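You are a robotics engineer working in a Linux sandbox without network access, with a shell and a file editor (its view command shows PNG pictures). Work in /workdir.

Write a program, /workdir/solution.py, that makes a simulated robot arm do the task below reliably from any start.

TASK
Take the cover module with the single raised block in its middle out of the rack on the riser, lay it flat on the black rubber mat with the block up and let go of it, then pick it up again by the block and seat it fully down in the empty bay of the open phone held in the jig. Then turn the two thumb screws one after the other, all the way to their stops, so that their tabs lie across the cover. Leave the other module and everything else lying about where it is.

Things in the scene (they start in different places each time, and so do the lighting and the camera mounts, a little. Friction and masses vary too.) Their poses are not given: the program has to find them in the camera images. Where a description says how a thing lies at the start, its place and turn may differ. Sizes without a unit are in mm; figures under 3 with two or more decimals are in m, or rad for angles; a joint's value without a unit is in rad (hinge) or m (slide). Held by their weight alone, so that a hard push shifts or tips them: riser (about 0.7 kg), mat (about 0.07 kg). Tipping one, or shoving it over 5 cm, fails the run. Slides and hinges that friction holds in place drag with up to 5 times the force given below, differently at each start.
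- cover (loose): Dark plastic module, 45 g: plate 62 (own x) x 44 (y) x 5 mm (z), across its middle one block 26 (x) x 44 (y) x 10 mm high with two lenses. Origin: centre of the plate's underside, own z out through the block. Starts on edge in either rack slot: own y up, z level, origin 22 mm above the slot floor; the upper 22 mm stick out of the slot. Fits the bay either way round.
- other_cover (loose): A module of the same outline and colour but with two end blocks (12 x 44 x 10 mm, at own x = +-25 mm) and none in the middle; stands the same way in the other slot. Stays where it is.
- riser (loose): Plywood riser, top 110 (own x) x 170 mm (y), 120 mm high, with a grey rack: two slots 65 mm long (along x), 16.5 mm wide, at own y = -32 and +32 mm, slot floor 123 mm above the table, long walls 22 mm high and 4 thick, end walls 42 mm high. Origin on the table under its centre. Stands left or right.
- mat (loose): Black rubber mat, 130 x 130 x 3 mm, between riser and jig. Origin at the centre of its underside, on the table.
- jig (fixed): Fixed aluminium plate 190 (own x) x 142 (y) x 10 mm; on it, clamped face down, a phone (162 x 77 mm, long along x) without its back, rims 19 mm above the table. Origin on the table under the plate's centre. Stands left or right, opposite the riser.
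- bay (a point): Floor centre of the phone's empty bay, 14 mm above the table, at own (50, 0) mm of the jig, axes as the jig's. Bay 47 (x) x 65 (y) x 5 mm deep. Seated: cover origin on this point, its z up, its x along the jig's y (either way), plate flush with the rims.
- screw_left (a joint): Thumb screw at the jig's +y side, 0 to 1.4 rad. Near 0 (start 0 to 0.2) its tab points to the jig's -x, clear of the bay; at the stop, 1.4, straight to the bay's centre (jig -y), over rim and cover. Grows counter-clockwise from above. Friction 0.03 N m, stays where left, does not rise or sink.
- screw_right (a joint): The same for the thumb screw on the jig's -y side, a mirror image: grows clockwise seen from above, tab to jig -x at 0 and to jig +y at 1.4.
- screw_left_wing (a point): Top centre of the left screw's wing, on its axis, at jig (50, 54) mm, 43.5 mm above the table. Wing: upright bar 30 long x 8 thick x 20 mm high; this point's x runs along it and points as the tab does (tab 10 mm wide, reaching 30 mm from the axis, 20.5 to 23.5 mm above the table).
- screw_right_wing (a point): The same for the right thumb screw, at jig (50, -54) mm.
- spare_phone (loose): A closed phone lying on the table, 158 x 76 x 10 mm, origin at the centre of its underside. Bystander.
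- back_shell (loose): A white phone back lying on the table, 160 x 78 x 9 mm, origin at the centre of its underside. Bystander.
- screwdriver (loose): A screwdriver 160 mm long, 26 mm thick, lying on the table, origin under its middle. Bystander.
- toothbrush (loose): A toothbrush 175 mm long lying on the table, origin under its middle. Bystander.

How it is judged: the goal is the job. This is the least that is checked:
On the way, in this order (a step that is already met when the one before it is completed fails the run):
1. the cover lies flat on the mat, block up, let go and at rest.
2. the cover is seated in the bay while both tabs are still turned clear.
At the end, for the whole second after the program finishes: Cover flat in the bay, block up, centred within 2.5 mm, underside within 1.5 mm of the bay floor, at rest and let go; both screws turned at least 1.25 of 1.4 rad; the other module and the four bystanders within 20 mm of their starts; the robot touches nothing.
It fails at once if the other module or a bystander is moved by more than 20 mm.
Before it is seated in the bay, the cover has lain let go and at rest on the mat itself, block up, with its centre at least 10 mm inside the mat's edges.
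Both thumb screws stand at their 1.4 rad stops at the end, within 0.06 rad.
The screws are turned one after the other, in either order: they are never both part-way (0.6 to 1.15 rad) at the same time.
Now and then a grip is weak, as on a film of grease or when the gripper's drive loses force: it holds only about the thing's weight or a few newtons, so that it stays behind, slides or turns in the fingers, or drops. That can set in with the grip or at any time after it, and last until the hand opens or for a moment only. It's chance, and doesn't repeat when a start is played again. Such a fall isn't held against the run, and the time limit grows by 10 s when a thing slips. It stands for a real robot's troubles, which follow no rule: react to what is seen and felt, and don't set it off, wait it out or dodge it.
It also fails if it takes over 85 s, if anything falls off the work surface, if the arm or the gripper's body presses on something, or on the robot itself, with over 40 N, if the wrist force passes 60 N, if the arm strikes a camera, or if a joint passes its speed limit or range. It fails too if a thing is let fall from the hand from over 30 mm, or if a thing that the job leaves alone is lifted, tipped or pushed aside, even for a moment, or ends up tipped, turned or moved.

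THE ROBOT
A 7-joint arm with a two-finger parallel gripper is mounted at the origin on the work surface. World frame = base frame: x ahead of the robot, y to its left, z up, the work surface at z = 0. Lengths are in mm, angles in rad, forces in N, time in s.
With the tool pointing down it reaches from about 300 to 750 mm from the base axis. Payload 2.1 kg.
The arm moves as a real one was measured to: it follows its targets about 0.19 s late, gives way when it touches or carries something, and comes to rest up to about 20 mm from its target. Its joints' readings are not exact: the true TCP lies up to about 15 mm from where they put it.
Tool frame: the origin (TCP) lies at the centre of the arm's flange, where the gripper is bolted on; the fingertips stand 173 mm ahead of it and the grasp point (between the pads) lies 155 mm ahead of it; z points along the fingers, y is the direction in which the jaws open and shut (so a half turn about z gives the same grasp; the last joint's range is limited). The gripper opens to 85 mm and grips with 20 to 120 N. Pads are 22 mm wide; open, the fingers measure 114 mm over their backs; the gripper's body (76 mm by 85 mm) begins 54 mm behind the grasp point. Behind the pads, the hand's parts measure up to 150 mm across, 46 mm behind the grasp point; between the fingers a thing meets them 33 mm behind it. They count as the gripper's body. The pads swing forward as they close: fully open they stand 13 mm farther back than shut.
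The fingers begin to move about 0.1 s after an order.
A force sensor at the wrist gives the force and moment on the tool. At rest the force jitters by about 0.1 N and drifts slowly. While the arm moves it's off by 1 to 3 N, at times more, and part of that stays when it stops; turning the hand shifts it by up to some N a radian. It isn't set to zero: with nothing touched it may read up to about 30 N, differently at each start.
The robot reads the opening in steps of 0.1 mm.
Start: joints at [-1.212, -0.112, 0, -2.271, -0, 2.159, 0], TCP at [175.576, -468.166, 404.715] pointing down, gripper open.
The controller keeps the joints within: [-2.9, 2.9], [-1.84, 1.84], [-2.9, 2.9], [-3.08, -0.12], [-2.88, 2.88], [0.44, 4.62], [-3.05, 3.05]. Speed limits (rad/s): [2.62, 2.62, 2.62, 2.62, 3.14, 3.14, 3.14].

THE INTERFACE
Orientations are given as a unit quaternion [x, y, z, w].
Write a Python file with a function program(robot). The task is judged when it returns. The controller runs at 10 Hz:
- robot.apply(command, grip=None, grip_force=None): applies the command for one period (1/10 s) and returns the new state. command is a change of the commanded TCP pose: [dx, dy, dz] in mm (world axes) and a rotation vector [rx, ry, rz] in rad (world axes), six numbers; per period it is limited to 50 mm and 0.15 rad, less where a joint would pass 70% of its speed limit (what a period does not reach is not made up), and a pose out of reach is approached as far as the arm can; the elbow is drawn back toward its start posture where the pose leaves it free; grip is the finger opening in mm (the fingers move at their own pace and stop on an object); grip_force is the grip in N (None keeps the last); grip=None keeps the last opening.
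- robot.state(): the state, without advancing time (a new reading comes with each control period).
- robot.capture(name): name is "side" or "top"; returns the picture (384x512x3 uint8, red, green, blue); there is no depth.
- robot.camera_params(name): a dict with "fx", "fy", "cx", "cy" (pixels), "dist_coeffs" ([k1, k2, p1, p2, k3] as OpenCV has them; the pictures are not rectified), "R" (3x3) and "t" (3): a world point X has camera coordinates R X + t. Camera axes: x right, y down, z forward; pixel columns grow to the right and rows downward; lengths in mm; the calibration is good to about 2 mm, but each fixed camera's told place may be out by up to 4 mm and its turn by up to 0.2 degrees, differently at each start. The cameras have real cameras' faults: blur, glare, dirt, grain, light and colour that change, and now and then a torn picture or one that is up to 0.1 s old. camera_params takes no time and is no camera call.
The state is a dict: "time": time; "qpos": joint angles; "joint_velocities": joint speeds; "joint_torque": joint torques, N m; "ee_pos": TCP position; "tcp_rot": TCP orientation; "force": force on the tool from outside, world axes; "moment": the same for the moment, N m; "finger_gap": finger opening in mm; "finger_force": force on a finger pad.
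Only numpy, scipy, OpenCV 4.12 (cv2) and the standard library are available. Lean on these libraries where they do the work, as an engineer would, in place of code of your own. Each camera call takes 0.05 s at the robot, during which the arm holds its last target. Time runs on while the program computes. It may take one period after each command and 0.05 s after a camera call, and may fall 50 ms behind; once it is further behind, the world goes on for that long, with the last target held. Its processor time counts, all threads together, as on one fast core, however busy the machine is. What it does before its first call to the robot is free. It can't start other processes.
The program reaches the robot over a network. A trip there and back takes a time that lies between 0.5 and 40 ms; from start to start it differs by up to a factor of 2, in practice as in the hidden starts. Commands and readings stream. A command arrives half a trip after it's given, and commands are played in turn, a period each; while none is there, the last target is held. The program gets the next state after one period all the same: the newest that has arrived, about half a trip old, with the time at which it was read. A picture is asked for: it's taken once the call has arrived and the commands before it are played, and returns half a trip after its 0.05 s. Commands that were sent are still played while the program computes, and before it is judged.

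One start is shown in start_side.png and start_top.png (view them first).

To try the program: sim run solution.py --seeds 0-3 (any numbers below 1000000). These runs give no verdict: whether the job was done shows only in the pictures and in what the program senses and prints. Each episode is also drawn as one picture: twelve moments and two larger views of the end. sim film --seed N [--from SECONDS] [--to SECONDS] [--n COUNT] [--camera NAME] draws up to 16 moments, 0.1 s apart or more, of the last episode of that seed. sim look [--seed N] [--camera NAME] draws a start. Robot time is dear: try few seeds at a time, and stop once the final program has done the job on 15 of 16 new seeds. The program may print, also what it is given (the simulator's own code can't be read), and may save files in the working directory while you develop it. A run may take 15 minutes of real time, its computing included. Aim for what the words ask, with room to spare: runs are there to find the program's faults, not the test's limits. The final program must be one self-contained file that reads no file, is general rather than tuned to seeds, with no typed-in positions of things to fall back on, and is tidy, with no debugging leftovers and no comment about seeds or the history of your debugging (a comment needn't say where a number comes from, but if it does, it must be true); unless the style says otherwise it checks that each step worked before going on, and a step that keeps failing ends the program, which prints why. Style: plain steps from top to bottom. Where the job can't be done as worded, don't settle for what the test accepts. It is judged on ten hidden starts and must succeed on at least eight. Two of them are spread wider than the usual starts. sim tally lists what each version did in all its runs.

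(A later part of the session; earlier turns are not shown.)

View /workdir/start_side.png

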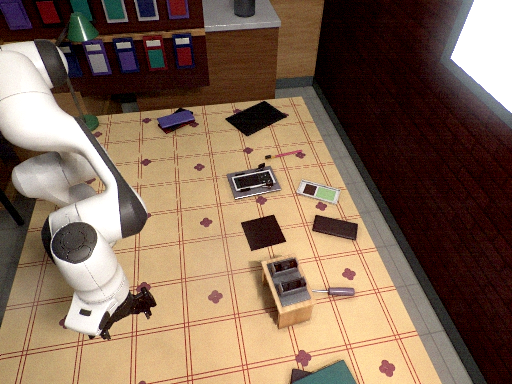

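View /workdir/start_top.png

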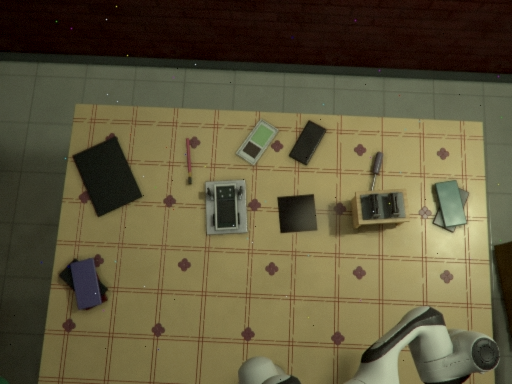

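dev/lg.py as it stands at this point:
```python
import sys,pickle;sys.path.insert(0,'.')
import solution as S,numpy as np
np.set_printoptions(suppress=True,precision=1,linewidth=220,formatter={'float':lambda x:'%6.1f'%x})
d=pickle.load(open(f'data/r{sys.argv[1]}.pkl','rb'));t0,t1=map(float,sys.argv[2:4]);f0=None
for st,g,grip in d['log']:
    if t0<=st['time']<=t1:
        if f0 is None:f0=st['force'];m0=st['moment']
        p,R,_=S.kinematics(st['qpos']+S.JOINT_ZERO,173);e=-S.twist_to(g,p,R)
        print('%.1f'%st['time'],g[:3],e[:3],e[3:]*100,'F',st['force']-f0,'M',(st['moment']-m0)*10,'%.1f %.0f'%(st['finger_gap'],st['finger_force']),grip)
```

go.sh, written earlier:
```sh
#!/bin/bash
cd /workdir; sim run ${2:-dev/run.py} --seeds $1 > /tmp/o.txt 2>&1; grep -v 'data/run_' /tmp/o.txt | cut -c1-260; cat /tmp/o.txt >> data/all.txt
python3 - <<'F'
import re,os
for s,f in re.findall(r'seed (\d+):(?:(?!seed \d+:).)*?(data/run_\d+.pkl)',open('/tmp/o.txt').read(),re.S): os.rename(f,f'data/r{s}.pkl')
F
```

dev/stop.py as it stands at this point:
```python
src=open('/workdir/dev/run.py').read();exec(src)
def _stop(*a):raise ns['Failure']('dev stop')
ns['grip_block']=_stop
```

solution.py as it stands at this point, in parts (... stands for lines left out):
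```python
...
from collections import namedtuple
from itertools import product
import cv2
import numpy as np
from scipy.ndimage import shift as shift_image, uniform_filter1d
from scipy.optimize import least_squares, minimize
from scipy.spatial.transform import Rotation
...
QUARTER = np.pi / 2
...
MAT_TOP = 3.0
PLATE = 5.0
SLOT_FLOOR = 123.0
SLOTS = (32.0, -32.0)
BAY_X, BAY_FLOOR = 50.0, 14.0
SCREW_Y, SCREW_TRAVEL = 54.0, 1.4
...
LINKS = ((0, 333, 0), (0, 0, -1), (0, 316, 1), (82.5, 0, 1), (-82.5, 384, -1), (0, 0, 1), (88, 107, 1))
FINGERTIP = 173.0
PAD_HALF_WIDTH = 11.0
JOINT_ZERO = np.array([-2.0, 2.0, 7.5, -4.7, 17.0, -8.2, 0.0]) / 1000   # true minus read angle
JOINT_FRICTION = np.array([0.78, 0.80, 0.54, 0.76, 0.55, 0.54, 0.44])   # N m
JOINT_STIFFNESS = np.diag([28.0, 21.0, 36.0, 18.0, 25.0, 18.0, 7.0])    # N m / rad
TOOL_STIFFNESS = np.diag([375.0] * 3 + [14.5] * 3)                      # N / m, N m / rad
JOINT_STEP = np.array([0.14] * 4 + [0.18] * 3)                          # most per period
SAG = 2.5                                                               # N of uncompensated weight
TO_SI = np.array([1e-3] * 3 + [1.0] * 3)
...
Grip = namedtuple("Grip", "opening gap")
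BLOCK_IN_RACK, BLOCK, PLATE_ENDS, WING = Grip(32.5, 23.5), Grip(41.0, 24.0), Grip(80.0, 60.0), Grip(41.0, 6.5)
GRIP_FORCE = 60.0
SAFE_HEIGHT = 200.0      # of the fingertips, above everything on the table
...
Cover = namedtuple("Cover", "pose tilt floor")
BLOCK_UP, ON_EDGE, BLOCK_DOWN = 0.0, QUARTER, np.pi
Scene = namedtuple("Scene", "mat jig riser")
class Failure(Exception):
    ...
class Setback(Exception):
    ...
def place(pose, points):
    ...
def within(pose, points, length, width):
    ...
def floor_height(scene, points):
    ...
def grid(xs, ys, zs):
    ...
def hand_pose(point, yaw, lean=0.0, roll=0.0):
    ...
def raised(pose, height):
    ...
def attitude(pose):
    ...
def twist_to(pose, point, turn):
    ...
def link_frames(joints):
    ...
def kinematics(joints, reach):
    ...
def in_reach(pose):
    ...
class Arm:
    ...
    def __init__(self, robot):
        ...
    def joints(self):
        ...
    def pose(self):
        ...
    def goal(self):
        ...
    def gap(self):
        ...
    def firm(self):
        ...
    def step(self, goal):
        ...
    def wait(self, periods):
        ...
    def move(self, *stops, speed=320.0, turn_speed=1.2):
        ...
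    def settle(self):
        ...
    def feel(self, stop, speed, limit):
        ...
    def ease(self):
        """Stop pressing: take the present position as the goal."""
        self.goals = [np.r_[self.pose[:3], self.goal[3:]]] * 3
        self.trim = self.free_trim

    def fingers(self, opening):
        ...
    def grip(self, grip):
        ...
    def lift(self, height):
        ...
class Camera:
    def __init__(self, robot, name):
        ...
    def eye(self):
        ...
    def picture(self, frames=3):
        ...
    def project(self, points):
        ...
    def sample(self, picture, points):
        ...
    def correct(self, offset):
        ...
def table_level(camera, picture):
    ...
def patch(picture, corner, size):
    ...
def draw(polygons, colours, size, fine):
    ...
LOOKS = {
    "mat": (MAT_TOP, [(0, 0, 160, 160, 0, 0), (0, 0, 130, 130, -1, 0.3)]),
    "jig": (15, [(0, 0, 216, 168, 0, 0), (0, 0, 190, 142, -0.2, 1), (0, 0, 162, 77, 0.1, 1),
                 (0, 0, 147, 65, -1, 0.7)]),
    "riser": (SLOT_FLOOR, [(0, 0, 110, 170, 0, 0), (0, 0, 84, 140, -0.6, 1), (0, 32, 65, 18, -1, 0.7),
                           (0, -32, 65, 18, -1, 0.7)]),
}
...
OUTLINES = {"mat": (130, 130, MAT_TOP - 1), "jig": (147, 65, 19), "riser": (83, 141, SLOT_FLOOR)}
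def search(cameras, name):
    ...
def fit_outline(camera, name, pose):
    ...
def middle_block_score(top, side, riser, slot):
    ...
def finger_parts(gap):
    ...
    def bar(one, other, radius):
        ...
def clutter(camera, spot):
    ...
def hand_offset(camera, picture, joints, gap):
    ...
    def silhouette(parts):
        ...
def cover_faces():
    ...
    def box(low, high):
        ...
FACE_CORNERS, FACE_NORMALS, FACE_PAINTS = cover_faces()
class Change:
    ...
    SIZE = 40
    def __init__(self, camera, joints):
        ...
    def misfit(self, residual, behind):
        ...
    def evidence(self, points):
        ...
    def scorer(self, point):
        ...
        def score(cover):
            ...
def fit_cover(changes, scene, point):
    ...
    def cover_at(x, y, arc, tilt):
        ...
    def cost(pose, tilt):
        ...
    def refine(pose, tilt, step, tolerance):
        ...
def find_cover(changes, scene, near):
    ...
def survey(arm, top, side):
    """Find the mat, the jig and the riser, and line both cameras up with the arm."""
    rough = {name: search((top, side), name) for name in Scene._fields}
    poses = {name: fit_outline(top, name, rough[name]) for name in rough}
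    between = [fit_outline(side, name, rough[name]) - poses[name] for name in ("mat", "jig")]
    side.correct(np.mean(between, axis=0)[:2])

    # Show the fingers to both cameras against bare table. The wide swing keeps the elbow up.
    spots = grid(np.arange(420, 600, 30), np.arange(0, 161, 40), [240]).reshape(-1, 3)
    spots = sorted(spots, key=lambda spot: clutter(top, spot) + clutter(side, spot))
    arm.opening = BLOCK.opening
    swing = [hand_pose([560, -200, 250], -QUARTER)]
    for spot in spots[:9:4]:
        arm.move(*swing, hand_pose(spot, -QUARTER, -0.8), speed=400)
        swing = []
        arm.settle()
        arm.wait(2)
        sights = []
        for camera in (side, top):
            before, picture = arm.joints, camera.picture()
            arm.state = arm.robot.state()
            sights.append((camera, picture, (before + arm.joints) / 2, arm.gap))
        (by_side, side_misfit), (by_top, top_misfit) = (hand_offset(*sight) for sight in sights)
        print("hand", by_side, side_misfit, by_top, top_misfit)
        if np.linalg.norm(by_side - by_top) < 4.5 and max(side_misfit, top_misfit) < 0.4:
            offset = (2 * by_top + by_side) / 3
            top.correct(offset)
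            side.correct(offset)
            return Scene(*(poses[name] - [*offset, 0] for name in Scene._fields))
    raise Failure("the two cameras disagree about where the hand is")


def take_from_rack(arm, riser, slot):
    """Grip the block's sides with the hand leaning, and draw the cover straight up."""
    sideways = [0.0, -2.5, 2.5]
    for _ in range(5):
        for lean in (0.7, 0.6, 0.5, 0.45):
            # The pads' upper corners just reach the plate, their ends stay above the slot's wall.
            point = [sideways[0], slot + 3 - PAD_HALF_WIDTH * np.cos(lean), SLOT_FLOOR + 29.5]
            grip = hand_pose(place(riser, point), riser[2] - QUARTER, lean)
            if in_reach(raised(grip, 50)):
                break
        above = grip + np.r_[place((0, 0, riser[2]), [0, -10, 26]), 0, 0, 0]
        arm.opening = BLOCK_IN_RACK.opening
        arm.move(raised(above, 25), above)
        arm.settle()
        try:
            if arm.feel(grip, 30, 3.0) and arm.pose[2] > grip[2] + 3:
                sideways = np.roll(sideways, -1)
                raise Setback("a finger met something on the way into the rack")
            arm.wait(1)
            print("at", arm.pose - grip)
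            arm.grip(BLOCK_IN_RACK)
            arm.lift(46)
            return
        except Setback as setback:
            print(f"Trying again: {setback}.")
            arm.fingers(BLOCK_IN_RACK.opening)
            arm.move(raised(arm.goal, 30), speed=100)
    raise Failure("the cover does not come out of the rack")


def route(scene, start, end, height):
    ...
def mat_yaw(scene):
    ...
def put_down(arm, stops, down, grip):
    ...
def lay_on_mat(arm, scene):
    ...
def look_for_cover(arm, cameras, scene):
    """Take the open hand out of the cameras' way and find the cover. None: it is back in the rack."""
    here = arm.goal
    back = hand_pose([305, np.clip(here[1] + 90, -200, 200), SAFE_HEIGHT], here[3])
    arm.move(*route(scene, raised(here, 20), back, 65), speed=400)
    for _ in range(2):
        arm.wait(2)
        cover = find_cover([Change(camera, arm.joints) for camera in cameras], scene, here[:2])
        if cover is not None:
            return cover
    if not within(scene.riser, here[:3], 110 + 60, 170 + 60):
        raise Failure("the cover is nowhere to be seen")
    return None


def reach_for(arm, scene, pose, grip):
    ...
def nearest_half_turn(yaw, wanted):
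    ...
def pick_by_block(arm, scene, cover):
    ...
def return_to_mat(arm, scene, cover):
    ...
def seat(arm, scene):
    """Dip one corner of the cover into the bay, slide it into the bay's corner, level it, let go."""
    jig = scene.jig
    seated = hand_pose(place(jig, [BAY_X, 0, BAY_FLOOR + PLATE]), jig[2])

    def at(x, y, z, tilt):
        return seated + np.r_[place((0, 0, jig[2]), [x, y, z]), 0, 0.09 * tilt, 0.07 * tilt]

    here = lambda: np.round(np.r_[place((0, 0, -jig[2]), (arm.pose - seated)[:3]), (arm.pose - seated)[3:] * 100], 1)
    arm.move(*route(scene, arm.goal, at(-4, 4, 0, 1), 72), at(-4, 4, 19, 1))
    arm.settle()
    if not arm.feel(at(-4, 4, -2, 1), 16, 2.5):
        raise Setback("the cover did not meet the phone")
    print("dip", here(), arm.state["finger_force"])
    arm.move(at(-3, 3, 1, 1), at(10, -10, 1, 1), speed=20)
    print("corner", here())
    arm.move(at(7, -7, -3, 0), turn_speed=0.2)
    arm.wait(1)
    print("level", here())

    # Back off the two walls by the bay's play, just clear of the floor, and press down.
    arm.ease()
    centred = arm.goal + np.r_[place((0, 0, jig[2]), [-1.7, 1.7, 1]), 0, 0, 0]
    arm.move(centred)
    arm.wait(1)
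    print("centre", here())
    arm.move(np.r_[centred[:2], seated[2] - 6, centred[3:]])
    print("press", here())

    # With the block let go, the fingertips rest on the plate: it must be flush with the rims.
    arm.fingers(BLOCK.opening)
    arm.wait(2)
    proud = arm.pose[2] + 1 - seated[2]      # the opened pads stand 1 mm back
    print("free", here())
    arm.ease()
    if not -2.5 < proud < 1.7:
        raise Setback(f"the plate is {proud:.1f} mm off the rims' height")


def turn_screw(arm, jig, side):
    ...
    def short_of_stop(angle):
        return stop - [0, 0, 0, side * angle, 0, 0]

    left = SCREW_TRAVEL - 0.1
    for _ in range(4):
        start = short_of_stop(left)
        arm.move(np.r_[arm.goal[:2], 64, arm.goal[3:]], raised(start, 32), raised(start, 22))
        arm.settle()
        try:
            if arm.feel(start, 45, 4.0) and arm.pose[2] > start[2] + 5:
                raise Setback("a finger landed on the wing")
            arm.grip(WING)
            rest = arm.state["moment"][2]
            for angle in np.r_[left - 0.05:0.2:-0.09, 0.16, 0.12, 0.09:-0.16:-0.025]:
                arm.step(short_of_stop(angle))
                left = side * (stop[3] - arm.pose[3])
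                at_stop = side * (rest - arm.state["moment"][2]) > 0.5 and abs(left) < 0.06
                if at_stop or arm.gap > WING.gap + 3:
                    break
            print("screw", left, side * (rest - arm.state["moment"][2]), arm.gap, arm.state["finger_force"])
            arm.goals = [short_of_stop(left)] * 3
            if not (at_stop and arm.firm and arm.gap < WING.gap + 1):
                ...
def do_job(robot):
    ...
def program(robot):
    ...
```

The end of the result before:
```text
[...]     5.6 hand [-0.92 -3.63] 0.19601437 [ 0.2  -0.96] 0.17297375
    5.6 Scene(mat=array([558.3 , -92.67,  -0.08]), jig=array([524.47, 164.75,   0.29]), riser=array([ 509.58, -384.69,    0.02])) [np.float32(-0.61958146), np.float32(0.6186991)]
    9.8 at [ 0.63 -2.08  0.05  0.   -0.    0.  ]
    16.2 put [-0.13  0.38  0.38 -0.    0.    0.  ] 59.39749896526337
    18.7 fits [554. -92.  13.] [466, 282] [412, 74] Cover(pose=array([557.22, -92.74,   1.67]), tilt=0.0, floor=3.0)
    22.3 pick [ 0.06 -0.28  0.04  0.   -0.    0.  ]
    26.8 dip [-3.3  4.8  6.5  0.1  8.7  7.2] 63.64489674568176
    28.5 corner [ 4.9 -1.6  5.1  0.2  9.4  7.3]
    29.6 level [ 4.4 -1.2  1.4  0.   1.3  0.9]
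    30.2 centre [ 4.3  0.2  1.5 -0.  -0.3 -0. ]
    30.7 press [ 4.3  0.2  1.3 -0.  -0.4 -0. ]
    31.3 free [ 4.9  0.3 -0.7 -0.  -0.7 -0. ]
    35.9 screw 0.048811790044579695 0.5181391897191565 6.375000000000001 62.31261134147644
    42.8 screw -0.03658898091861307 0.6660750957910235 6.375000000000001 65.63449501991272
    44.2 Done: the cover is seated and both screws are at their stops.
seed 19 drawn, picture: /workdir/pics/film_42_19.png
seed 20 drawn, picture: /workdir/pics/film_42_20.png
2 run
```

```bash
cd /workdir; python3 dev/lg.py 20 32.8 36.3; echo; python3 dev/lg.py 5 36.6 38;echo; python3 dev/lg.py 20 26.3 31.3
```

```text
32.8 [ 556.7  230.9   41.2] [   0.3    0.6    8.9] [   0.3   -0.1   -0.4] F [   0.0    0.0    0.0] M [   0.0    0.0    0.0] 41.0 0 41.0
32.9 [ 556.7  230.9   36.8] [   0.7    0.7    9.7] [   0.3   -0.3   -0.3] F [   0.3   -0.0   -0.2] M [  -0.2   -0.1   -0.1] 41.0 0 41.0
33.0 [ 556.7  230.9   32.4] [   0.4    0.9    9.1] [   0.3   -0.2   -0.3] F [   0.5   -0.5   -0.5] M [   0.0    0.1    0.0] 41.0 0 41.0
33.1 [ 556.7  230.9   28.0] [  -0.2    0.9    8.6] [   0.3   -0.1   -0.1] F [  -0.4    0.1   -0.1] M [   0.0    0.1   -0.1] 41.0 0 41.0
33.2 [ 556.7  230.9   28.0] [  -0.4    0.6    4.2] [   0.3   -0.0   -0.1] F [   0.0   -0.4   -0.2] M [   0.2   -0.5   -0.0] 41.0 0 41.0
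33.3 [ 556.7  230.9   28.0] [  -1.3   -0.5    1.7] [  -0.1    0.3   -0.2] F [  -0.1   -0.2   -0.5] M [  -0.2    0.0    0.0] 41.0 0 41.0
33.4 [ 556.7  230.9   28.0] [  -0.9   -0.4    1.9] [  -0.0    0.2   -0.1] F [   0.2   -0.3   -0.1] M [  -0.1    0.0    0.0] 41.0 0 41.0
33.5 [ 556.7  230.9   28.0] [  -0.1   -0.1    2.2] [   0.0    0.0    0.1] F [  -0.2   -0.2   -0.5] M [  -0.1   -0.1   -0.1] 41.0 0 41.0
33.6 [ 556.7  230.9   28.0] [   0.6    0.2    1.5] [   0.2   -0.3    0.1] F [   0.1   -0.5   -0.2] M [   0.0   -0.1   -0.0] 41.0 0 0.0
33.7 [ 556.7  230.9   28.0] [   0.4   -0.2    0.4] [   0.0   -0.2    0.1] F [  -0.1   -0.7   -0.2] M [  -0.1    0.0   -0.0] 27.8 0 0.0
33.8 [ 556.7  230.9   28.0] [   0.2   -0.5   -0.2] [  -0.2   -0.2    0.1] F [  -0.6   -0.1    1.2] M [   3.1    2.4   -0.1] 12.8 1 0.0
33.9 [ 556.7  230.9   28.0] [   0.1    0.0    0.1] [  -0.1   -0.1    0.1] F [   0.9   -1.6   -3.1] M [  -3.4   -1.4   -0.6] 6.4 63 0.0
34.0 [ 556.7  230.9   28.0] [   0.0    0.0    0.1] [  -0.1   -0.1    0.1] F [   0.4   -1.6    0.6] M [  -2.9   -0.9   -0.2] 6.4 63 0.0
34.1 [ 556.7  230.9   28.0] [   0.0    0.0    0.0] [   0.1   -0.0   -5.0] F [   0.4   -0.8   -0.5] M [  -0.8   -0.6   -0.2] 6.4 63 0.0
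34.2 [ 556.7  230.9   28.0] [   0.0   -0.0    0.0] [   0.1   -0.0  -11.5] F [   1.5   -1.1   -0.6] M [  -3.2   -2.4   -1.2] 6.4 63 0.0
34.3 [ 556.7  230.9   28.0] [   0.1   -0.2    0.0] [   0.1   -0.0  -14.8] F [   1.1   -0.1   -0.9] M [  -0.4   -3.5   -1.3] 6.4 63 0.0
34.4 [ 556.7  230.9   28.0] [   0.2   -0.3    0.1] [   0.2   -0.0  -16.5] F [   1.0   -0.7   -2.1] M [  -0.9   -6.1   -1.6] 6.4 63 0.0
34.5 [ 556.7  230.9   28.0] [   0.3   -0.4    0.1] [   0.3    0.0  -17.4] F [   2.9   -0.9   -3.0] M [  -0.2   -6.7   -1.8] 6.4 63 0.0
34.6 [ 556.7  230.9   28.0] [   0.5   -0.5    0.1] [   0.3    0.0  -17.8] F [   1.8   -1.8   -1.2] M [  -1.1   -5.8   -2.0] 6.4 63 0.0
34.7 [ 556.7  230.9   28.0] [   0.7   -0.6    0.1] [   0.3    0.0  -17.9] F [   2.0   -2.0   -0.6] M [  -2.1   -4.2   -2.3] 6.4 63 0.0
34.8 [ 556.7  230.9   28.0] [   0.8   -0.7    0.1] [   0.3   -0.0  -18.0] F [   2.3   -1.4   -0.7] M [  -2.3   -4.3   -2.6] 6.4 63 0.0
34.9 [ 556.7  230.9   28.0] [   1.0   -0.8    0.1] [   0.3   -0.1  -18.0] F [   1.9   -2.1   -0.7] M [  -2.4   -5.0   -2.8] 6.4 63 0.0
35.0 [ 556.7  230.9   28.0] [   1.2   -0.9    0.1] [   0.4   -0.1  -17.9] F [   3.0   -2.4   -1.2] M [  -2.4   -5.6   -3.3] 6.4 63 0.0
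35.1 [ 556.7  230.9   28.0] [   1.4   -0.9    0.1] [   0.4   -0.1  -18.0] F [   2.4   -1.8   -0.0] M [  -2.5   -6.1   -3.5] 6.4 63 0.0
35.2 [ 556.7  230.9   28.0] [   1.6   -0.9    0.1] [   0.4   -0.2  -18.0] F [   3.1   -3.8   -1.4] M [  -2.6   -6.7   -3.8] 6.4 63 0.0
35.3 [ 556.7  230.9   28.0] [   1.8   -0.9    0.1] [   0.4   -0.2  -19.0] F [   4.0   -2.4   -1.0] M [  -2.5   -7.2   -4.2] 6.4 63 0.0
35.4 [ 556.7  230.9   28.0] [   2.0   -0.9    0.1] [   0.4   -0.3  -13.6] F [   4.5   -1.8   -1.5] M [  -1.8   -8.0   -4.6] 6.4 63 0.0
35.5 [ 556.7  230.9   28.0] [   2.1   -0.9    0.1] [   0.3   -0.4   -9.8] F [   6.9   -1.9   -4.1] M [  -1.4  -15.6   -4.8] 6.4 63 0.0
35.6 [ 556.7  230.9   28.0] [   2.1   -0.9    0.1] [   0.2   -0.4   -8.2] F [   9.1   -0.5   -6.0] M [   1.0  -20.0   -5.0] 6.4 62 0.0
35.7 [ 556.7  230.9   28.0] [   2.1   -0.9    0.1] [   0.2   -0.4   -7.1] F [  10.2   -0.8   -5.9] M [   0.9  -20.4   -5.2] 6.4 62 0.0
35.8 [ 556.7  230.9   28.0] [   2.2   -0.9    0.1] [   0.2   -0.4   -6.3] F [   9.5   -0.8   -5.3] M [   1.5  -20.8   -5.3] 6.4 62 0.0
35.9 [ 556.7  230.9   28.0] [   2.3   -0.9    0.1] [   0.2   -0.5   -5.9] F [  10.3   -1.0   -6.5] M [   1.5  -22.0   -5.4] 6.4 62 0.0
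36.0 [ 556.7  230.9   28.0] [   2.3   -0.9    0.1] [   0.2   -0.5    2.6] F [  10.6   -0.6   -6.7] M [   1.4  -22.6   -5.4] 6.4 62 41.0
36.1 [ 556.7  230.9   28.0] [   1.0   -1.0   -0.2] [   0.1   -0.0    2.6] F [   2.6   -2.3   -0.3] M [  -0.3   -0.8   -4.2] 19.8 0 41.0
36.2 [ 556.7  230.9   28.0] [  -0.4   -0.5   -0.5] [   0.2    0.4    1.5] F [   2.8   -1.9   -0.4] M [  -0.6   -0.7   -4.2] 34.8 0 41.0

36.6 [ 643.3 -271.0   28.0] [   0.7   -2.1    0.8] [  -0.2   -0.4  -13.5] F [   0.0    0.0    0.0] M [   0.0    0.0    0.0] 6.4 63 0.0
36.7 [ 643.3 -271.0   28.0] [   0.8   -2.1    0.9] [  -0.1   -0.5   -9.8] F [   1.3   -0.3   -2.6] M [  -2.6   -3.8    0.1] 6.4 63 0.0
36.8 [ 643.3 -271.0   28.0] [   0.8   -2.1    0.9] [  -0.1   -0.5   -8.2] F [   2.3   -1.9   -3.7] M [  -4.1   -7.3    0.1] 6.4 63 0.0
36.9 [ 643.3 -271.0   28.0] [   0.9   -2.1    0.9] [  -0.1   -0.5   -7.2] F [   2.0   -0.8   -2.9] M [  -3.4   -6.1   -0.0] 6.4 63 0.0
37.0 [ 643.3 -271.0   28.0] [   0.9   -2.1    0.9] [  -0.1   -0.5   -6.4] F [   2.6   -0.4   -2.7] M [  -3.0   -5.9    0.1] 6.4 63 0.0
37.1 [ 643.3 -271.0   28.0] [   0.9   -2.1    0.9] [  -0.1   -0.5   -5.9] F [   3.0   -0.9   -3.5] M [  -3.6   -7.5    0.0] 6.4 63 0.0
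37.2 [ 643.3 -271.0   28.0] [   0.9   -2.1    0.9] [  -0.1   -0.5   -5.7] F [   3.3   -0.8   -3.2] M [  -4.0   -8.7    0.1] 6.4 63 0.0
37.3 [ 643.3 -271.0   28.0] [   1.0   -2.2    0.9] [  -0.1   -0.5   -5.5] F [   3.3   -0.9   -2.8] M [  -3.8   -8.8   -0.0] 6.4 63 0.0
37.4 [ 643.3 -271.0   28.0] [   1.0   -2.2    0.9] [  -0.1   -0.5   -5.9] F [   3.0   -0.7   -2.7] M [  -1.7   -7.9   -5.4] 6.4 64 0.0
37.5 [ 643.3 -271.0   28.0] [   1.0   -2.2    0.9] [  -0.1   -0.5   -7.0] F [   3.0   -0.3   -1.7] M [  -1.1   -6.9   -7.9] 6.4 67 0.0
37.6 [ 643.3 -271.0   28.0] [   1.0   -2.2    0.9] [  -0.1   -0.5   -7.6] F [   2.2    0.2   -1.3] M [  -0.0   -5.3  -10.6] 6.4 73 0.0
37.7 [ 643.3 -271.0   28.0] [   1.0   -2.2    0.9] [  -0.2   -0.5    1.7] F [   1.9    0.7   -0.7] M [   0.9   -4.1  -12.7] 6.4 80 41.0
37.8 [ 643.3 -271.0   28.0] [  -1.4   -1.2   -0.1] [   0.1    0.3    1.8] F [ -11.3    4.5   10.2] M [  10.1   30.7    1.0] 19.6 5 41.0
37.9 [ 643.3 -271.0   28.0] [  -4.2   -0.1    0.2] [   0.6    1.3    1.2] F [  -3.3    3.5    1.3] M [   8.3   10.4    1.1] 34.6 0 41.0
38.0 [ 643.3 -271.0   28.0] [  -2.4    1.1    0.1] [   0.4    0.9    0.8] F [  -3.1    4.2    1.1] M [   8.6   10.1    0.9] 41.0 0 41.0

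26.3 [ 567.3  181.9   29.0] [   0.5    1.1    2.9] [   0.5   -0.1    0.1] F [   0.0    0.0    0.0] M [   0.0    0.0    0.0] 24.0 63 0.0
26.4 [ 567.3  181.9   27.5] [   0.7    0.2    3.1] [   0.3   -0.2    0.1] F [   0.0   -0.2   -0.3] M [  -0.2   -0.1   -0.0] 24.0 63 0.0
26.5 [ 567.3  181.9   26.0] [   0.7    0.1    3.3] [   0.3   -0.2    0.0] F [   0.1   -0.0   -0.6] M [  -0.1   -0.0   -0.0] 24.0 63 0.0
26.6 [ 567.3  181.9   24.5] [   0.4    0.6    3.3] [   0.3   -0.2    0.1] F [   0.0   -0.1   -0.4] M [  -0.1    0.0   -0.0] 24.0 63 0.0
26.7 [ 567.3  181.9   23.0] [   0.2    0.9    3.3] [   0.3   -0.1    0.1] F [   0.0    0.1   -0.2] M [  -0.0    0.0   -0.0] 24.0 63 0.0
26.8 [ 567.3  181.9   21.5] [   0.4    0.9    4.0] [   0.3   -0.2    0.1] F [  -0.4   -0.1    2.9] M [  -0.8    1.6   -0.0] 24.0 64 0.0
26.9 [ 567.8  182.7   25.1] [   0.4    0.1    0.4] [   0.3   -0.3    0.0] F [  -0.5    0.2    2.8] M [  -0.5    1.9   -0.1] 24.0 64 0.0
27.0 [ 567.9  182.5   24.4] [   0.9    0.5    1.4] [   0.3   -0.4    0.0] F [  -0.1    0.2    0.3] M [  -0.2    0.1   -0.0] 24.0 63 0.0
27.1 [ 568.1  182.2   23.3] [   0.8    1.2    2.5] [   0.4   -0.4    0.0] F [   0.0    0.2    0.2] M [  -0.3    0.0   -0.0] 24.0 63 0.0
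27.2 [ 568.6  181.7   22.2] [   0.4    1.6    3.4] [   0.4   -0.4    0.1] F [  -0.6    0.3    1.4] M [  -0.2    1.1   -0.1] 24.0 64 0.0
27.3 [ 569.4  181.0   21.1] [  -0.2    2.2    4.5] [   0.4   -0.4    0.1] F [  -0.4   -0.1    1.5] M [   0.1    1.2   -0.1] 24.0 64 0.0
27.4 [ 570.5  180.3   20.4] [  -0.7    2.6    5.0] [   0.3   -0.5    0.0] F [  -1.0    0.5    2.5] M [   0.3    1.5   -0.2] 24.0 64 0.0
27.5 [ 571.8  179.5   20.0] [  -0.9    2.8    5.3] [   0.3   -0.6    0.0] F [  -0.6    0.8    2.7] M [   0.5    1.4   -0.2] 24.0 64 0.0
27.6 [ 573.4  178.6   20.0] [  -1.4    2.8    5.2] [   0.3   -0.5    0.0] F [  -0.4    0.7    2.4] M [   0.6    1.3   -0.3] 24.0 64 0.0
27.7 [ 575.1  177.8   20.0] [  -1.8    2.7    5.0] [   0.3   -0.4    0.0] F [  -0.2    0.9    2.5] M [   0.5    1.2   -0.2] 24.0 64 0.0
27.8 [ 576.7  176.9   20.0] [  -2.3    2.3    3.9] [   0.2   -0.4    0.1] F [  -0.9    0.7    3.7] M [   0.6    2.2   -0.1] 24.0 64 0.0
27.9 [ 578.3  176.0   20.0] [  -2.5    2.8    4.1] [   0.3   -0.3    0.0] F [  -0.7    1.3    1.0] M [   2.0    1.6   -0.3] 24.0 63 0.0
28.0 [ 579.9  175.2   20.0] [  -3.5    3.9    4.1] [   0.4   -0.2    0.0] F [  -0.9    1.4    2.0] M [   3.0    2.8   -0.4] 24.0 64 0.0
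28.1 [ 581.6  174.3   20.0] [  -4.3    4.9    4.1] [   0.4   -0.0    0.0] F [  -2.0    1.7    3.3] M [   4.1    6.1   -0.5] 24.0 64 0.0
28.2 [ 582.8  173.6   20.0] [  -5.6    5.5    4.2] [   0.4    0.3    0.1] F [  -2.7    2.0    3.3] M [   5.0    8.0   -0.6] 24.0 64 0.0
28.3 [ 583.8  173.1   20.0] [  -6.4    6.1    4.2] [   0.4    0.6    0.1] F [  -4.3    2.4    3.9] M [   5.3   12.8   -0.6] 24.0 64 0.0
28.4 [ 584.5  172.7   20.0] [  -7.0    6.4    4.2] [   0.3    0.6    0.1] F [  -5.1    2.7    5.3] M [   6.2   15.0   -0.8] 24.0 64 0.0
28.5 [ 584.8  172.6   20.0] [  -7.3    6.5    4.1] [   0.2    0.5    0.2] F [  -5.9    2.7    5.8] M [   6.2   16.7   -1.0] 24.0 64 0.0
28.6 [ 584.7  172.6   19.9] [  -7.2    6.4    4.1] [   0.2    0.8    0.2] F [  -6.1    3.1    6.3] M [   7.1   17.9   -1.2] 24.0 64 0.0
28.7 [ 584.4  172.8   19.6] [  -7.1    6.3    4.2] [   0.2    1.5    0.3] F [  -5.8    3.6    7.7] M [   8.5   17.6   -1.6] 24.0 64 0.0
28.8 [ 584.0  173.0   19.2] [  -6.7    6.1    4.4] [   0.1    2.4    0.4] F [  -7.6    3.2    9.3] M [   6.7   21.7   -1.8] 24.0 64 0.0
28.9 [ 583.5  173.2   18.7] [  -6.2    5.9    4.8] [   0.2    3.2    0.3] F [  -6.2    3.1    6.2] M [   6.4   18.2   -1.5] 24.0 64 0.0
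29.0 [ 582.9  173.6   18.0] [  -5.6    5.6    5.0] [   0.6    3.7    0.0] F [  -6.4    2.6    7.0] M [   5.9   17.4   -1.2] 24.0 64 0.0
29.1 [ 582.3  173.9   17.3] [  -5.1    5.3    5.2] [   1.2    3.9   -0.3] F [  -6.5    2.7    7.2] M [   5.6   16.7   -0.7] 24.0 64 0.0
29.2 [ 581.8  174.2   16.8] [  -4.7    5.1    5.2] [   1.3    3.7   -0.3] F [  -5.8    2.7    6.8] M [   5.2   15.7   -0.8] 24.0 64 0.0
29.3 [ 581.4  174.4   16.4] [  -4.4    4.9    5.0] [   1.0    3.1   -0.3] F [  -5.3    2.2    6.4] M [   4.2   14.5   -0.9] 24.0 64 0.0
29.4 [ 581.2  174.5   16.1] [  -4.2    4.8    4.8] [   0.8    2.4   -0.3] F [  -5.9    2.1    6.8] M [   3.4   14.9   -1.0] 24.0 64 0.0
29.5 [ 581.1  174.6   16.0] [  -4.1    4.8    4.5] [   0.6    1.9   -0.2] F [  -7.2    1.1    9.9] M [   1.1   19.0   -1.4] 24.0 65 0.0
29.6 [ 581.1  174.6   16.0] [  -4.1    4.8    4.4] [   0.5    1.5    0.0] F [  -8.0    1.7    9.6] M [   2.9   20.1   -2.3] 24.0 64 0.0
29.7 [ 576.5  179.6   20.6] [   0.5   -0.2   -0.1] [   0.5    1.4    0.0] F [  -8.0    1.8    8.4] M [   3.9   20.8   -2.2] 24.0 64 0.0
29.8 [ 576.1  179.8   20.8] [   0.7   -0.2   -0.1] [   0.4    1.1   -0.1] F [  -1.8    0.2    0.3] M [   0.6    5.7   -0.7] 24.0 63 0.0
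29.9 [ 575.7  180.0   21.0] [   1.0   -0.3   -0.6] [   0.0    0.2   -0.1] F [  -1.4   -0.7    1.3] M [  -1.3    3.5   -0.5] 24.0 64 0.0
30.0 [ 575.2  180.2   21.2] [   1.2    0.3   -0.8] [   0.0   -0.2   -0.0] F [  -0.7    0.1    0.1] M [   0.6    2.4   -0.2] 24.0 63 0.0
30.1 [ 574.8  180.5   21.4] [   1.5    0.2   -1.0] [   0.0   -0.3   -0.0] F [  -0.6    0.3   -0.4] M [   0.5    1.7   -0.1] 24.0 63 0.0
30.2 [ 574.8  180.5   21.4] [   1.5    0.2   -1.0] [   0.0   -0.3   -0.0] F [  -0.6    0.3   -0.6] M [   0.5    1.9   -0.2] 24.0 63 0.0
30.3 [ 574.8  180.5   19.7] [   1.5    0.2    0.7] [   0.0   -0.3   -0.0] F [  -0.7    0.2   -0.7] M [   0.6    1.9   -0.1] 24.0 63 0.0
30.4 [ 574.8  180.5   18.0] [   1.5    0.2    2.4] [   0.1   -0.3   -0.0] F [  -0.9    0.1   -0.6] M [   0.4    2.6   -0.2] 24.0 63 0.0
30.5 [ 574.8  180.5   16.4] [   1.5    0.2    4.0] [   0.1   -0.3   -0.0] F [  -1.6   -0.3    2.8] M [  -0.1    5.0   -0.3] 24.0 64 0.0
30.6 [ 574.8  180.5   14.7] [   1.5    0.2    5.6] [   0.1   -0.3   -0.0] F [  -1.8   -0.4    2.9] M [  -0.3    5.5   -0.4] 24.0 64 0.0
30.7 [ 574.8  180.5   13.0] [   1.5    0.2    7.3] [   0.1   -0.3   -0.0] F [  -1.9   -0.3    3.0] M [  -0.3    5.5   -0.3] 24.0 64 0.0
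30.8 [ 574.8  180.5   13.0] [   1.5    0.2    7.3] [   0.1   -0.3   -0.0] F [  -2.2   -0.3    3.9] M [  -0.5    6.3   -0.4] 24.0 64 41.0
30.9 [ 574.8  180.5   13.0] [   1.6    0.3    5.7] [   0.1   -0.5   -0.0] F [  -1.0   -1.2    3.9] M [  -2.0    2.6   -0.2] 37.2 3 41.0
31.0 [ 574.8  180.5   13.0] [   2.1    0.5    5.3] [   0.2   -0.7   -0.0] F [  -1.9   -0.5    3.5] M [  -1.8    5.6   -0.1] 41.0 2 41.0
31.1 [ 574.8  180.5   13.0] [   2.1    0.5    5.3] [   0.2   -0.7   -0.0] F [  -2.3   -0.4    4.8] M [  -0.8    6.0   -0.1] 41.0 3 41.0
31.2 [ 574.8  180.5   13.0] [   2.1    0.5    5.3] [   0.2   -0.7   -0.0] F [  -2.0   -0.3    3.2] M [  -0.7    5.9   -0.1] 41.0 2 41.0
```

```bash
cd /workdir; python3 - <<'E'
s=open('solution.py').read()
def rep(a,b,n=1):
    global s
    assert s.count(a)>=1,a
    s=s.replace(a,b)
def between(a,b,new):
    global s
    i=s.index(a);j=s.index(b,i);s=s[:i]+new+s[j:]
between('''            rest = arm.state["moment"][2]''','''            if not (at_stop''','''            torques = []
            for angle in np.r_[left - 0.05:0.2:-0.09, 0.16, 0.12, 0.09:-0.22:-0.025]:
                arm.ease()                    # the screw's axis guides the hand
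                arm.step(np.r_[arm.goal[:3], short_of_stop(angle)[3:]])
                left = side * (stop[3] - arm.pose[3])
                torques.append(-side * arm.state["moment"][2])
                at_stop = left < 0.06 and torques[-1] - min(torques[-4:]) > 0.45    # a jump, not drift
                if at_stop or arm.gap > WING.gap + 3:
                    break
            print("screw", left, np.array(torques[-6:]) - torques[0], arm.gap, arm.state["finger_force"], (arm.pose - stop)[:3])
            arm.goals = [np.r_[arm.goal[:3], short_of_stop(left)[3:]]] * 3
''')
rep("self.goals = [np.r_[self.pose[:3], self.goal[3:]]] * 3\n","point = self.pose[:3]\n        self.goals = [np.r_[point, goal[3:]] for goal in self.goals]\n")
rep("at(-4, 4,","at(-3, 4,");rep("at(-3, 3, 1, 1), at(10, -10, 1, 1)","at(-2, 3, 1, 1), at(11, -10, 1, 1)");rep("at(7, -7, -3, 0)","at(8, -7, -3, 0)")
rep("[-1.7, 1.7, 1]","[-2.5, 1.8, 2]");rep('''    arm.wait(1)
    print("centre"''','''    arm.wait(2)
    print("centre"''')
open('solution.py','w').write(s)
E
cat > dev/drop.py <<'E'
exec(open('/workdir/dev/run.py').read())
import json
cfg=json.load(open('/workdir/dev/drop.json'))   # [step name, periods after its start]
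st={'n':None,'done':False}
_f=ns[cfg[0]]
def _g(*a):
    if not st['done'] and st['n'] is None:st['n']=0
    return _f(*a)
ns[cfg[0]]=_g
_ap=Proxy.apply
def ap(s,c,grip=None,grip_force=None):
    if st['n'] is not None and not st['done']:
        st['n']+=1
        if st['n']==cfg[1]:builtins.print('DROP at',s.arm.pose)
        if cfg[1]<=st['n']<cfg[1]+2:grip=30.
        if st['n']>=cfg[1]+2:st['done']=True
    return _ap(s,c,grip,grip_force)
Proxy.apply=ap
E
echo '["lay_on_mat",12]' > dev/drop.json; dev/go.sh 7-8 dev/drop.py; echo '["seat",7]' > dev/drop.json; dev/go.sh 9 dev/drop.py
```

```text
seed 7: ran (17.45 s, 2.2 s of it while the program computed)
  peaks (forces smoothed over 0.04 s; joint_speed as a share of its limit): {'wrist_N': 4.42, 'joint_speed': 0.52}
  printed:
    5.2 hand [-1.16 -1.86] 0.1836281 [-1.95 -1.58] 0.16327044
    5.2 Scene(mat=array([546.79,  50.07,  -0.1 ]), jig=array([546.34, 342.48,   0.2 ]), riser=array([ 485.81, -188.02,   -0.16])) [np.float32(-1.2872074), np.float32(1.5577928)]
    9.3 at [ 0.4  -0.68  0.78  0.   -0.    0.  ]
    DROP at [524.02 -59.69 215.65  -1.36   0.16  -0.02]
    12.1 lay_on_mat raised Setback('the fingers lost what they held')
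    12.1 Trying again: the fingers lost what they held.
    14.6 fits [514. -96.  10.] [87, -117] [-86, 173] Cover(pose=array([ 497.26, -102.92,    1.4 ]), tilt=1.5707963267948966, floor=0.0)
    14.7 fits [470. -84.  10.] [-61, -82] [-93, 32] Cover(pose=array([467.11, -94.13,  -2.85]), tilt=1.5707963267948966, floor=0.0)
    14.9 fits [502. -52.  10.] [0, -208] [0, 0] Cover(pose=array([ 550. , -204. ,    2.3]), tilt=3.141592653589793, floor=0.0)
    15.7 fits [514. -96.  10.] [84, -119] [-88, 172] Cover(pose=array([ 499.06, -103.17,    1.4 ]), tilt=1.5707963267948966, floor=0.0)
    15.9 fits [470. -84.  10.] [-64, -85] [-97, 33] Cover(pose=array([466.89, -94.61,  -2.89]), tilt=1.5707963267948966, floor=0.0)
    16.1 fits [502. -52.  10.] [0, -213] [0, 0] Cover(pose=array([ 536.  , -200.  ,    3.04]), tilt=3.141592653589793, floor=0.0)
    16.1 Stopped: the cover is nowhere to be seen.
seed 8: ran (60.02 s, 2.35 s of it while the program computed)
  peaks (forces smoothed over 0.04 s; joint_speed as a share of its limit): {'wrist_N': 14.91, 'joint_speed': 0.5}
  printed:
    5.4 hand [-2.67 -3.77] 0.2069407 [-1.96 -2.04] 0.17297494
    5.4 Scene(mat=array([483.3 , -10.55,  -0.13]), jig=array([ 475.9 , -270.66,   -0.08]), riser=array([453.72, 289.41,   0.17])) [np.float32(-0.31959236), np.float32(0.6604321)]
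    9.5 at [ 0.75 -0.67  0.9  -0.   -0.    0.  ]
    DROP at [471.44 156.76 216.98  -0.96   0.21  -0.  ]
    12.3 lay_on_mat raised Setback('the fingers lost what they held')
    12.3 Trying again: the fingers lost what they held.
    14.9 fits [378. 112.  10.] [532, 485] [65, 467] Cover(pose=array([370.93, 123.15,  -0.11]), tilt=3.141592653589793, floor=0.0)
    18.6 return_to_mat raised Setback('the fingers shut to 24.0 mm with 61 N')
    18.6 Trying again: the fingers shut to 24.0 mm with 61 N.
    21.0 fits [370. 116.  10.] [1002, 971] [528, 494] Cover(pose=array([370.76, 115.78,  -0.17]), tilt=0.0, floor=0.0)
    24.3 pick [ 1.21  0.32 -0.3  -0.   -0.    0.  ]
    29.2 put [-0.43  0.66  0.84  0.    0.    0.  ] 63.84419918060303
    31.6 fits [482. -12.  13.] [439, 263] [267, 193] Cover(pose=array([480.78, -10.8 ,  -0.18]), tilt=0.0, floor=3.0)
    34.5 pick [ 0.39 -0.03 -0.16  0.   -0.    0.  ]
    35.4 Gripping again: the grip went weak.
    37.1 pick [ 0.67 -0.51 -0.14 -0.   -0.    0.  ]
    41.1 dip [-3.1  3.1  6.   0.   9.   6.7] 62.55856789333393
    42.8 corner [ 4.8 -2.   5.   0.   9.6  7.7]
    43.9 level [ 4.4 -1.6  1.4 -0.2  1.7  1.2]
    44.6 centre [ 2.8  0.   1.4 -0.2 -0.   0.1]
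    45.1 press [ 3.  -0.1  1.1 -0.2 -0.4 -0.1]
    45.7 free [ 3.  -0.2 -0.8 -0.1 -0.4 -0.1]
    50.6 screw -0.02407037156028169 [0.03 0.03 0.03 0.02 0.01 0.53] 6.375000000000001 64.70608234405518 [ 1.73 -1.52  0.5 ]
    57.3 screw -0.02695374768856329 [0.06 0.06 0.06 0.07 0.07 0.64] 6.375000000000001 64.03365969657898 [1.52 0.86 0.2 ]
    58.7 Done: the cover is seated and both screws are at their stops.
seed 7 drawn, picture: /workdir/pics/film_44_7.png
seed 8 drawn, picture: /workdir/pics/film_44_8.png
2 run
seed 9: stopped at 85.00 s: out of time (85.0 s, 2.45 s of it while the program computed)
  peaks (forces smoothed over 0.04 s; joint_speed as a share of its limit): {'wrist_N': 13.28, 'joint_speed': 0.68}
  printed:
    5.4 hand [3.43 1.  ] 0.17174417 [2.07 3.38] 0.14829542
    5.4 Scene(mat=array([531.33, -17.35,   0.06]), jig=array([549.35, 275.27,   0.06]), riser=array([ 533.46, -276.97,    0.26])) [np.float32(0.7386682), np.float32(-0.8103734)]
    9.5 at [ 1.46 -0.72 -0.29 -0.   -0.01  0.  ]
    16.1 put [-0.32  0.16 -0.5  -0.    0.   -0.  ] 59.268901348114014
    18.7 fits [530. -16.  13.] [416, 269] [245, 191] Cover(pose=array([530.69, -16.59,   1.79]), tilt=0.0, floor=3.0)
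    21.7 pick [ 0.46 -0.66 -0.06 -0.   -0.    0.  ]
    DROP at [536.37   1.57  55.83  -1.26   0.01   0.  ]
    23.6 seat raised Setback('the fingers lost what they held')
    23.6 Trying again: the fingers lost what they held.
    26.2 fits [538. 132.  10.] [1077, 1053] [632, 445] Cover(pose=array([534.39, 133.86,   1.29]), tilt=3.141592653589793, floor=0.0)
    38.3 put [-0.51  0.01 -5.56  0.    0.   -0.  ] 64.63646374410018
    41.1 fits [530. -32.  13.] [241, 236] [81, 160] Cover(pose=array([531.97, -42.27,   1.85]), tilt=3.141592653589793, floor=3.0)
    52.2 return_to_mat raised Setback('the cover did not meet the mat')
    52.2 Trying again: the cover did not meet the mat.
    54.9 fits [530. -16.  13.] [624, 554] [271, 353] Cover(pose=array([530.65, -13.  ,   1.82]), tilt=3.141592653589793, floor=3.0)
    67.5 put [ 0.6   0.27 -2.11 -0.    0.   -0.01] 64.79989617015235
    70.1 fits [526.   0.  13.] [451, 298] [277, 194] Cover(pose=array([526.9 ,   2.7 ,   1.84]), tilt=0.0, floor=3.0)
    73.0 pick [ 0.84 -0.55  0.02 -0.    0.   -0.  ]
    78.0 dip [-2.3  3.1  6.7 -0.3  8.8  6.5] 61.793256998062134
    79.7 corner [ 2.8 -1.9  5.8  0.3  9.5  7.3]
    80.8 level [ 2.2 -1.6  2.   0.1  2.1  0.4]
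    81.5 centre [ 1.5 -0.9  2.1 -0.4 -0.1 -0.5]
    82.0 press [ 1.3  0.   1.8 -0.3 -0.4 -0.2]
    82.6 free [ 1.  -0.6 -0.5 -0.2 -0.3 -0.1]
seed 9 drawn, picture: /workdir/pics/film_45_9.png
1 run
```

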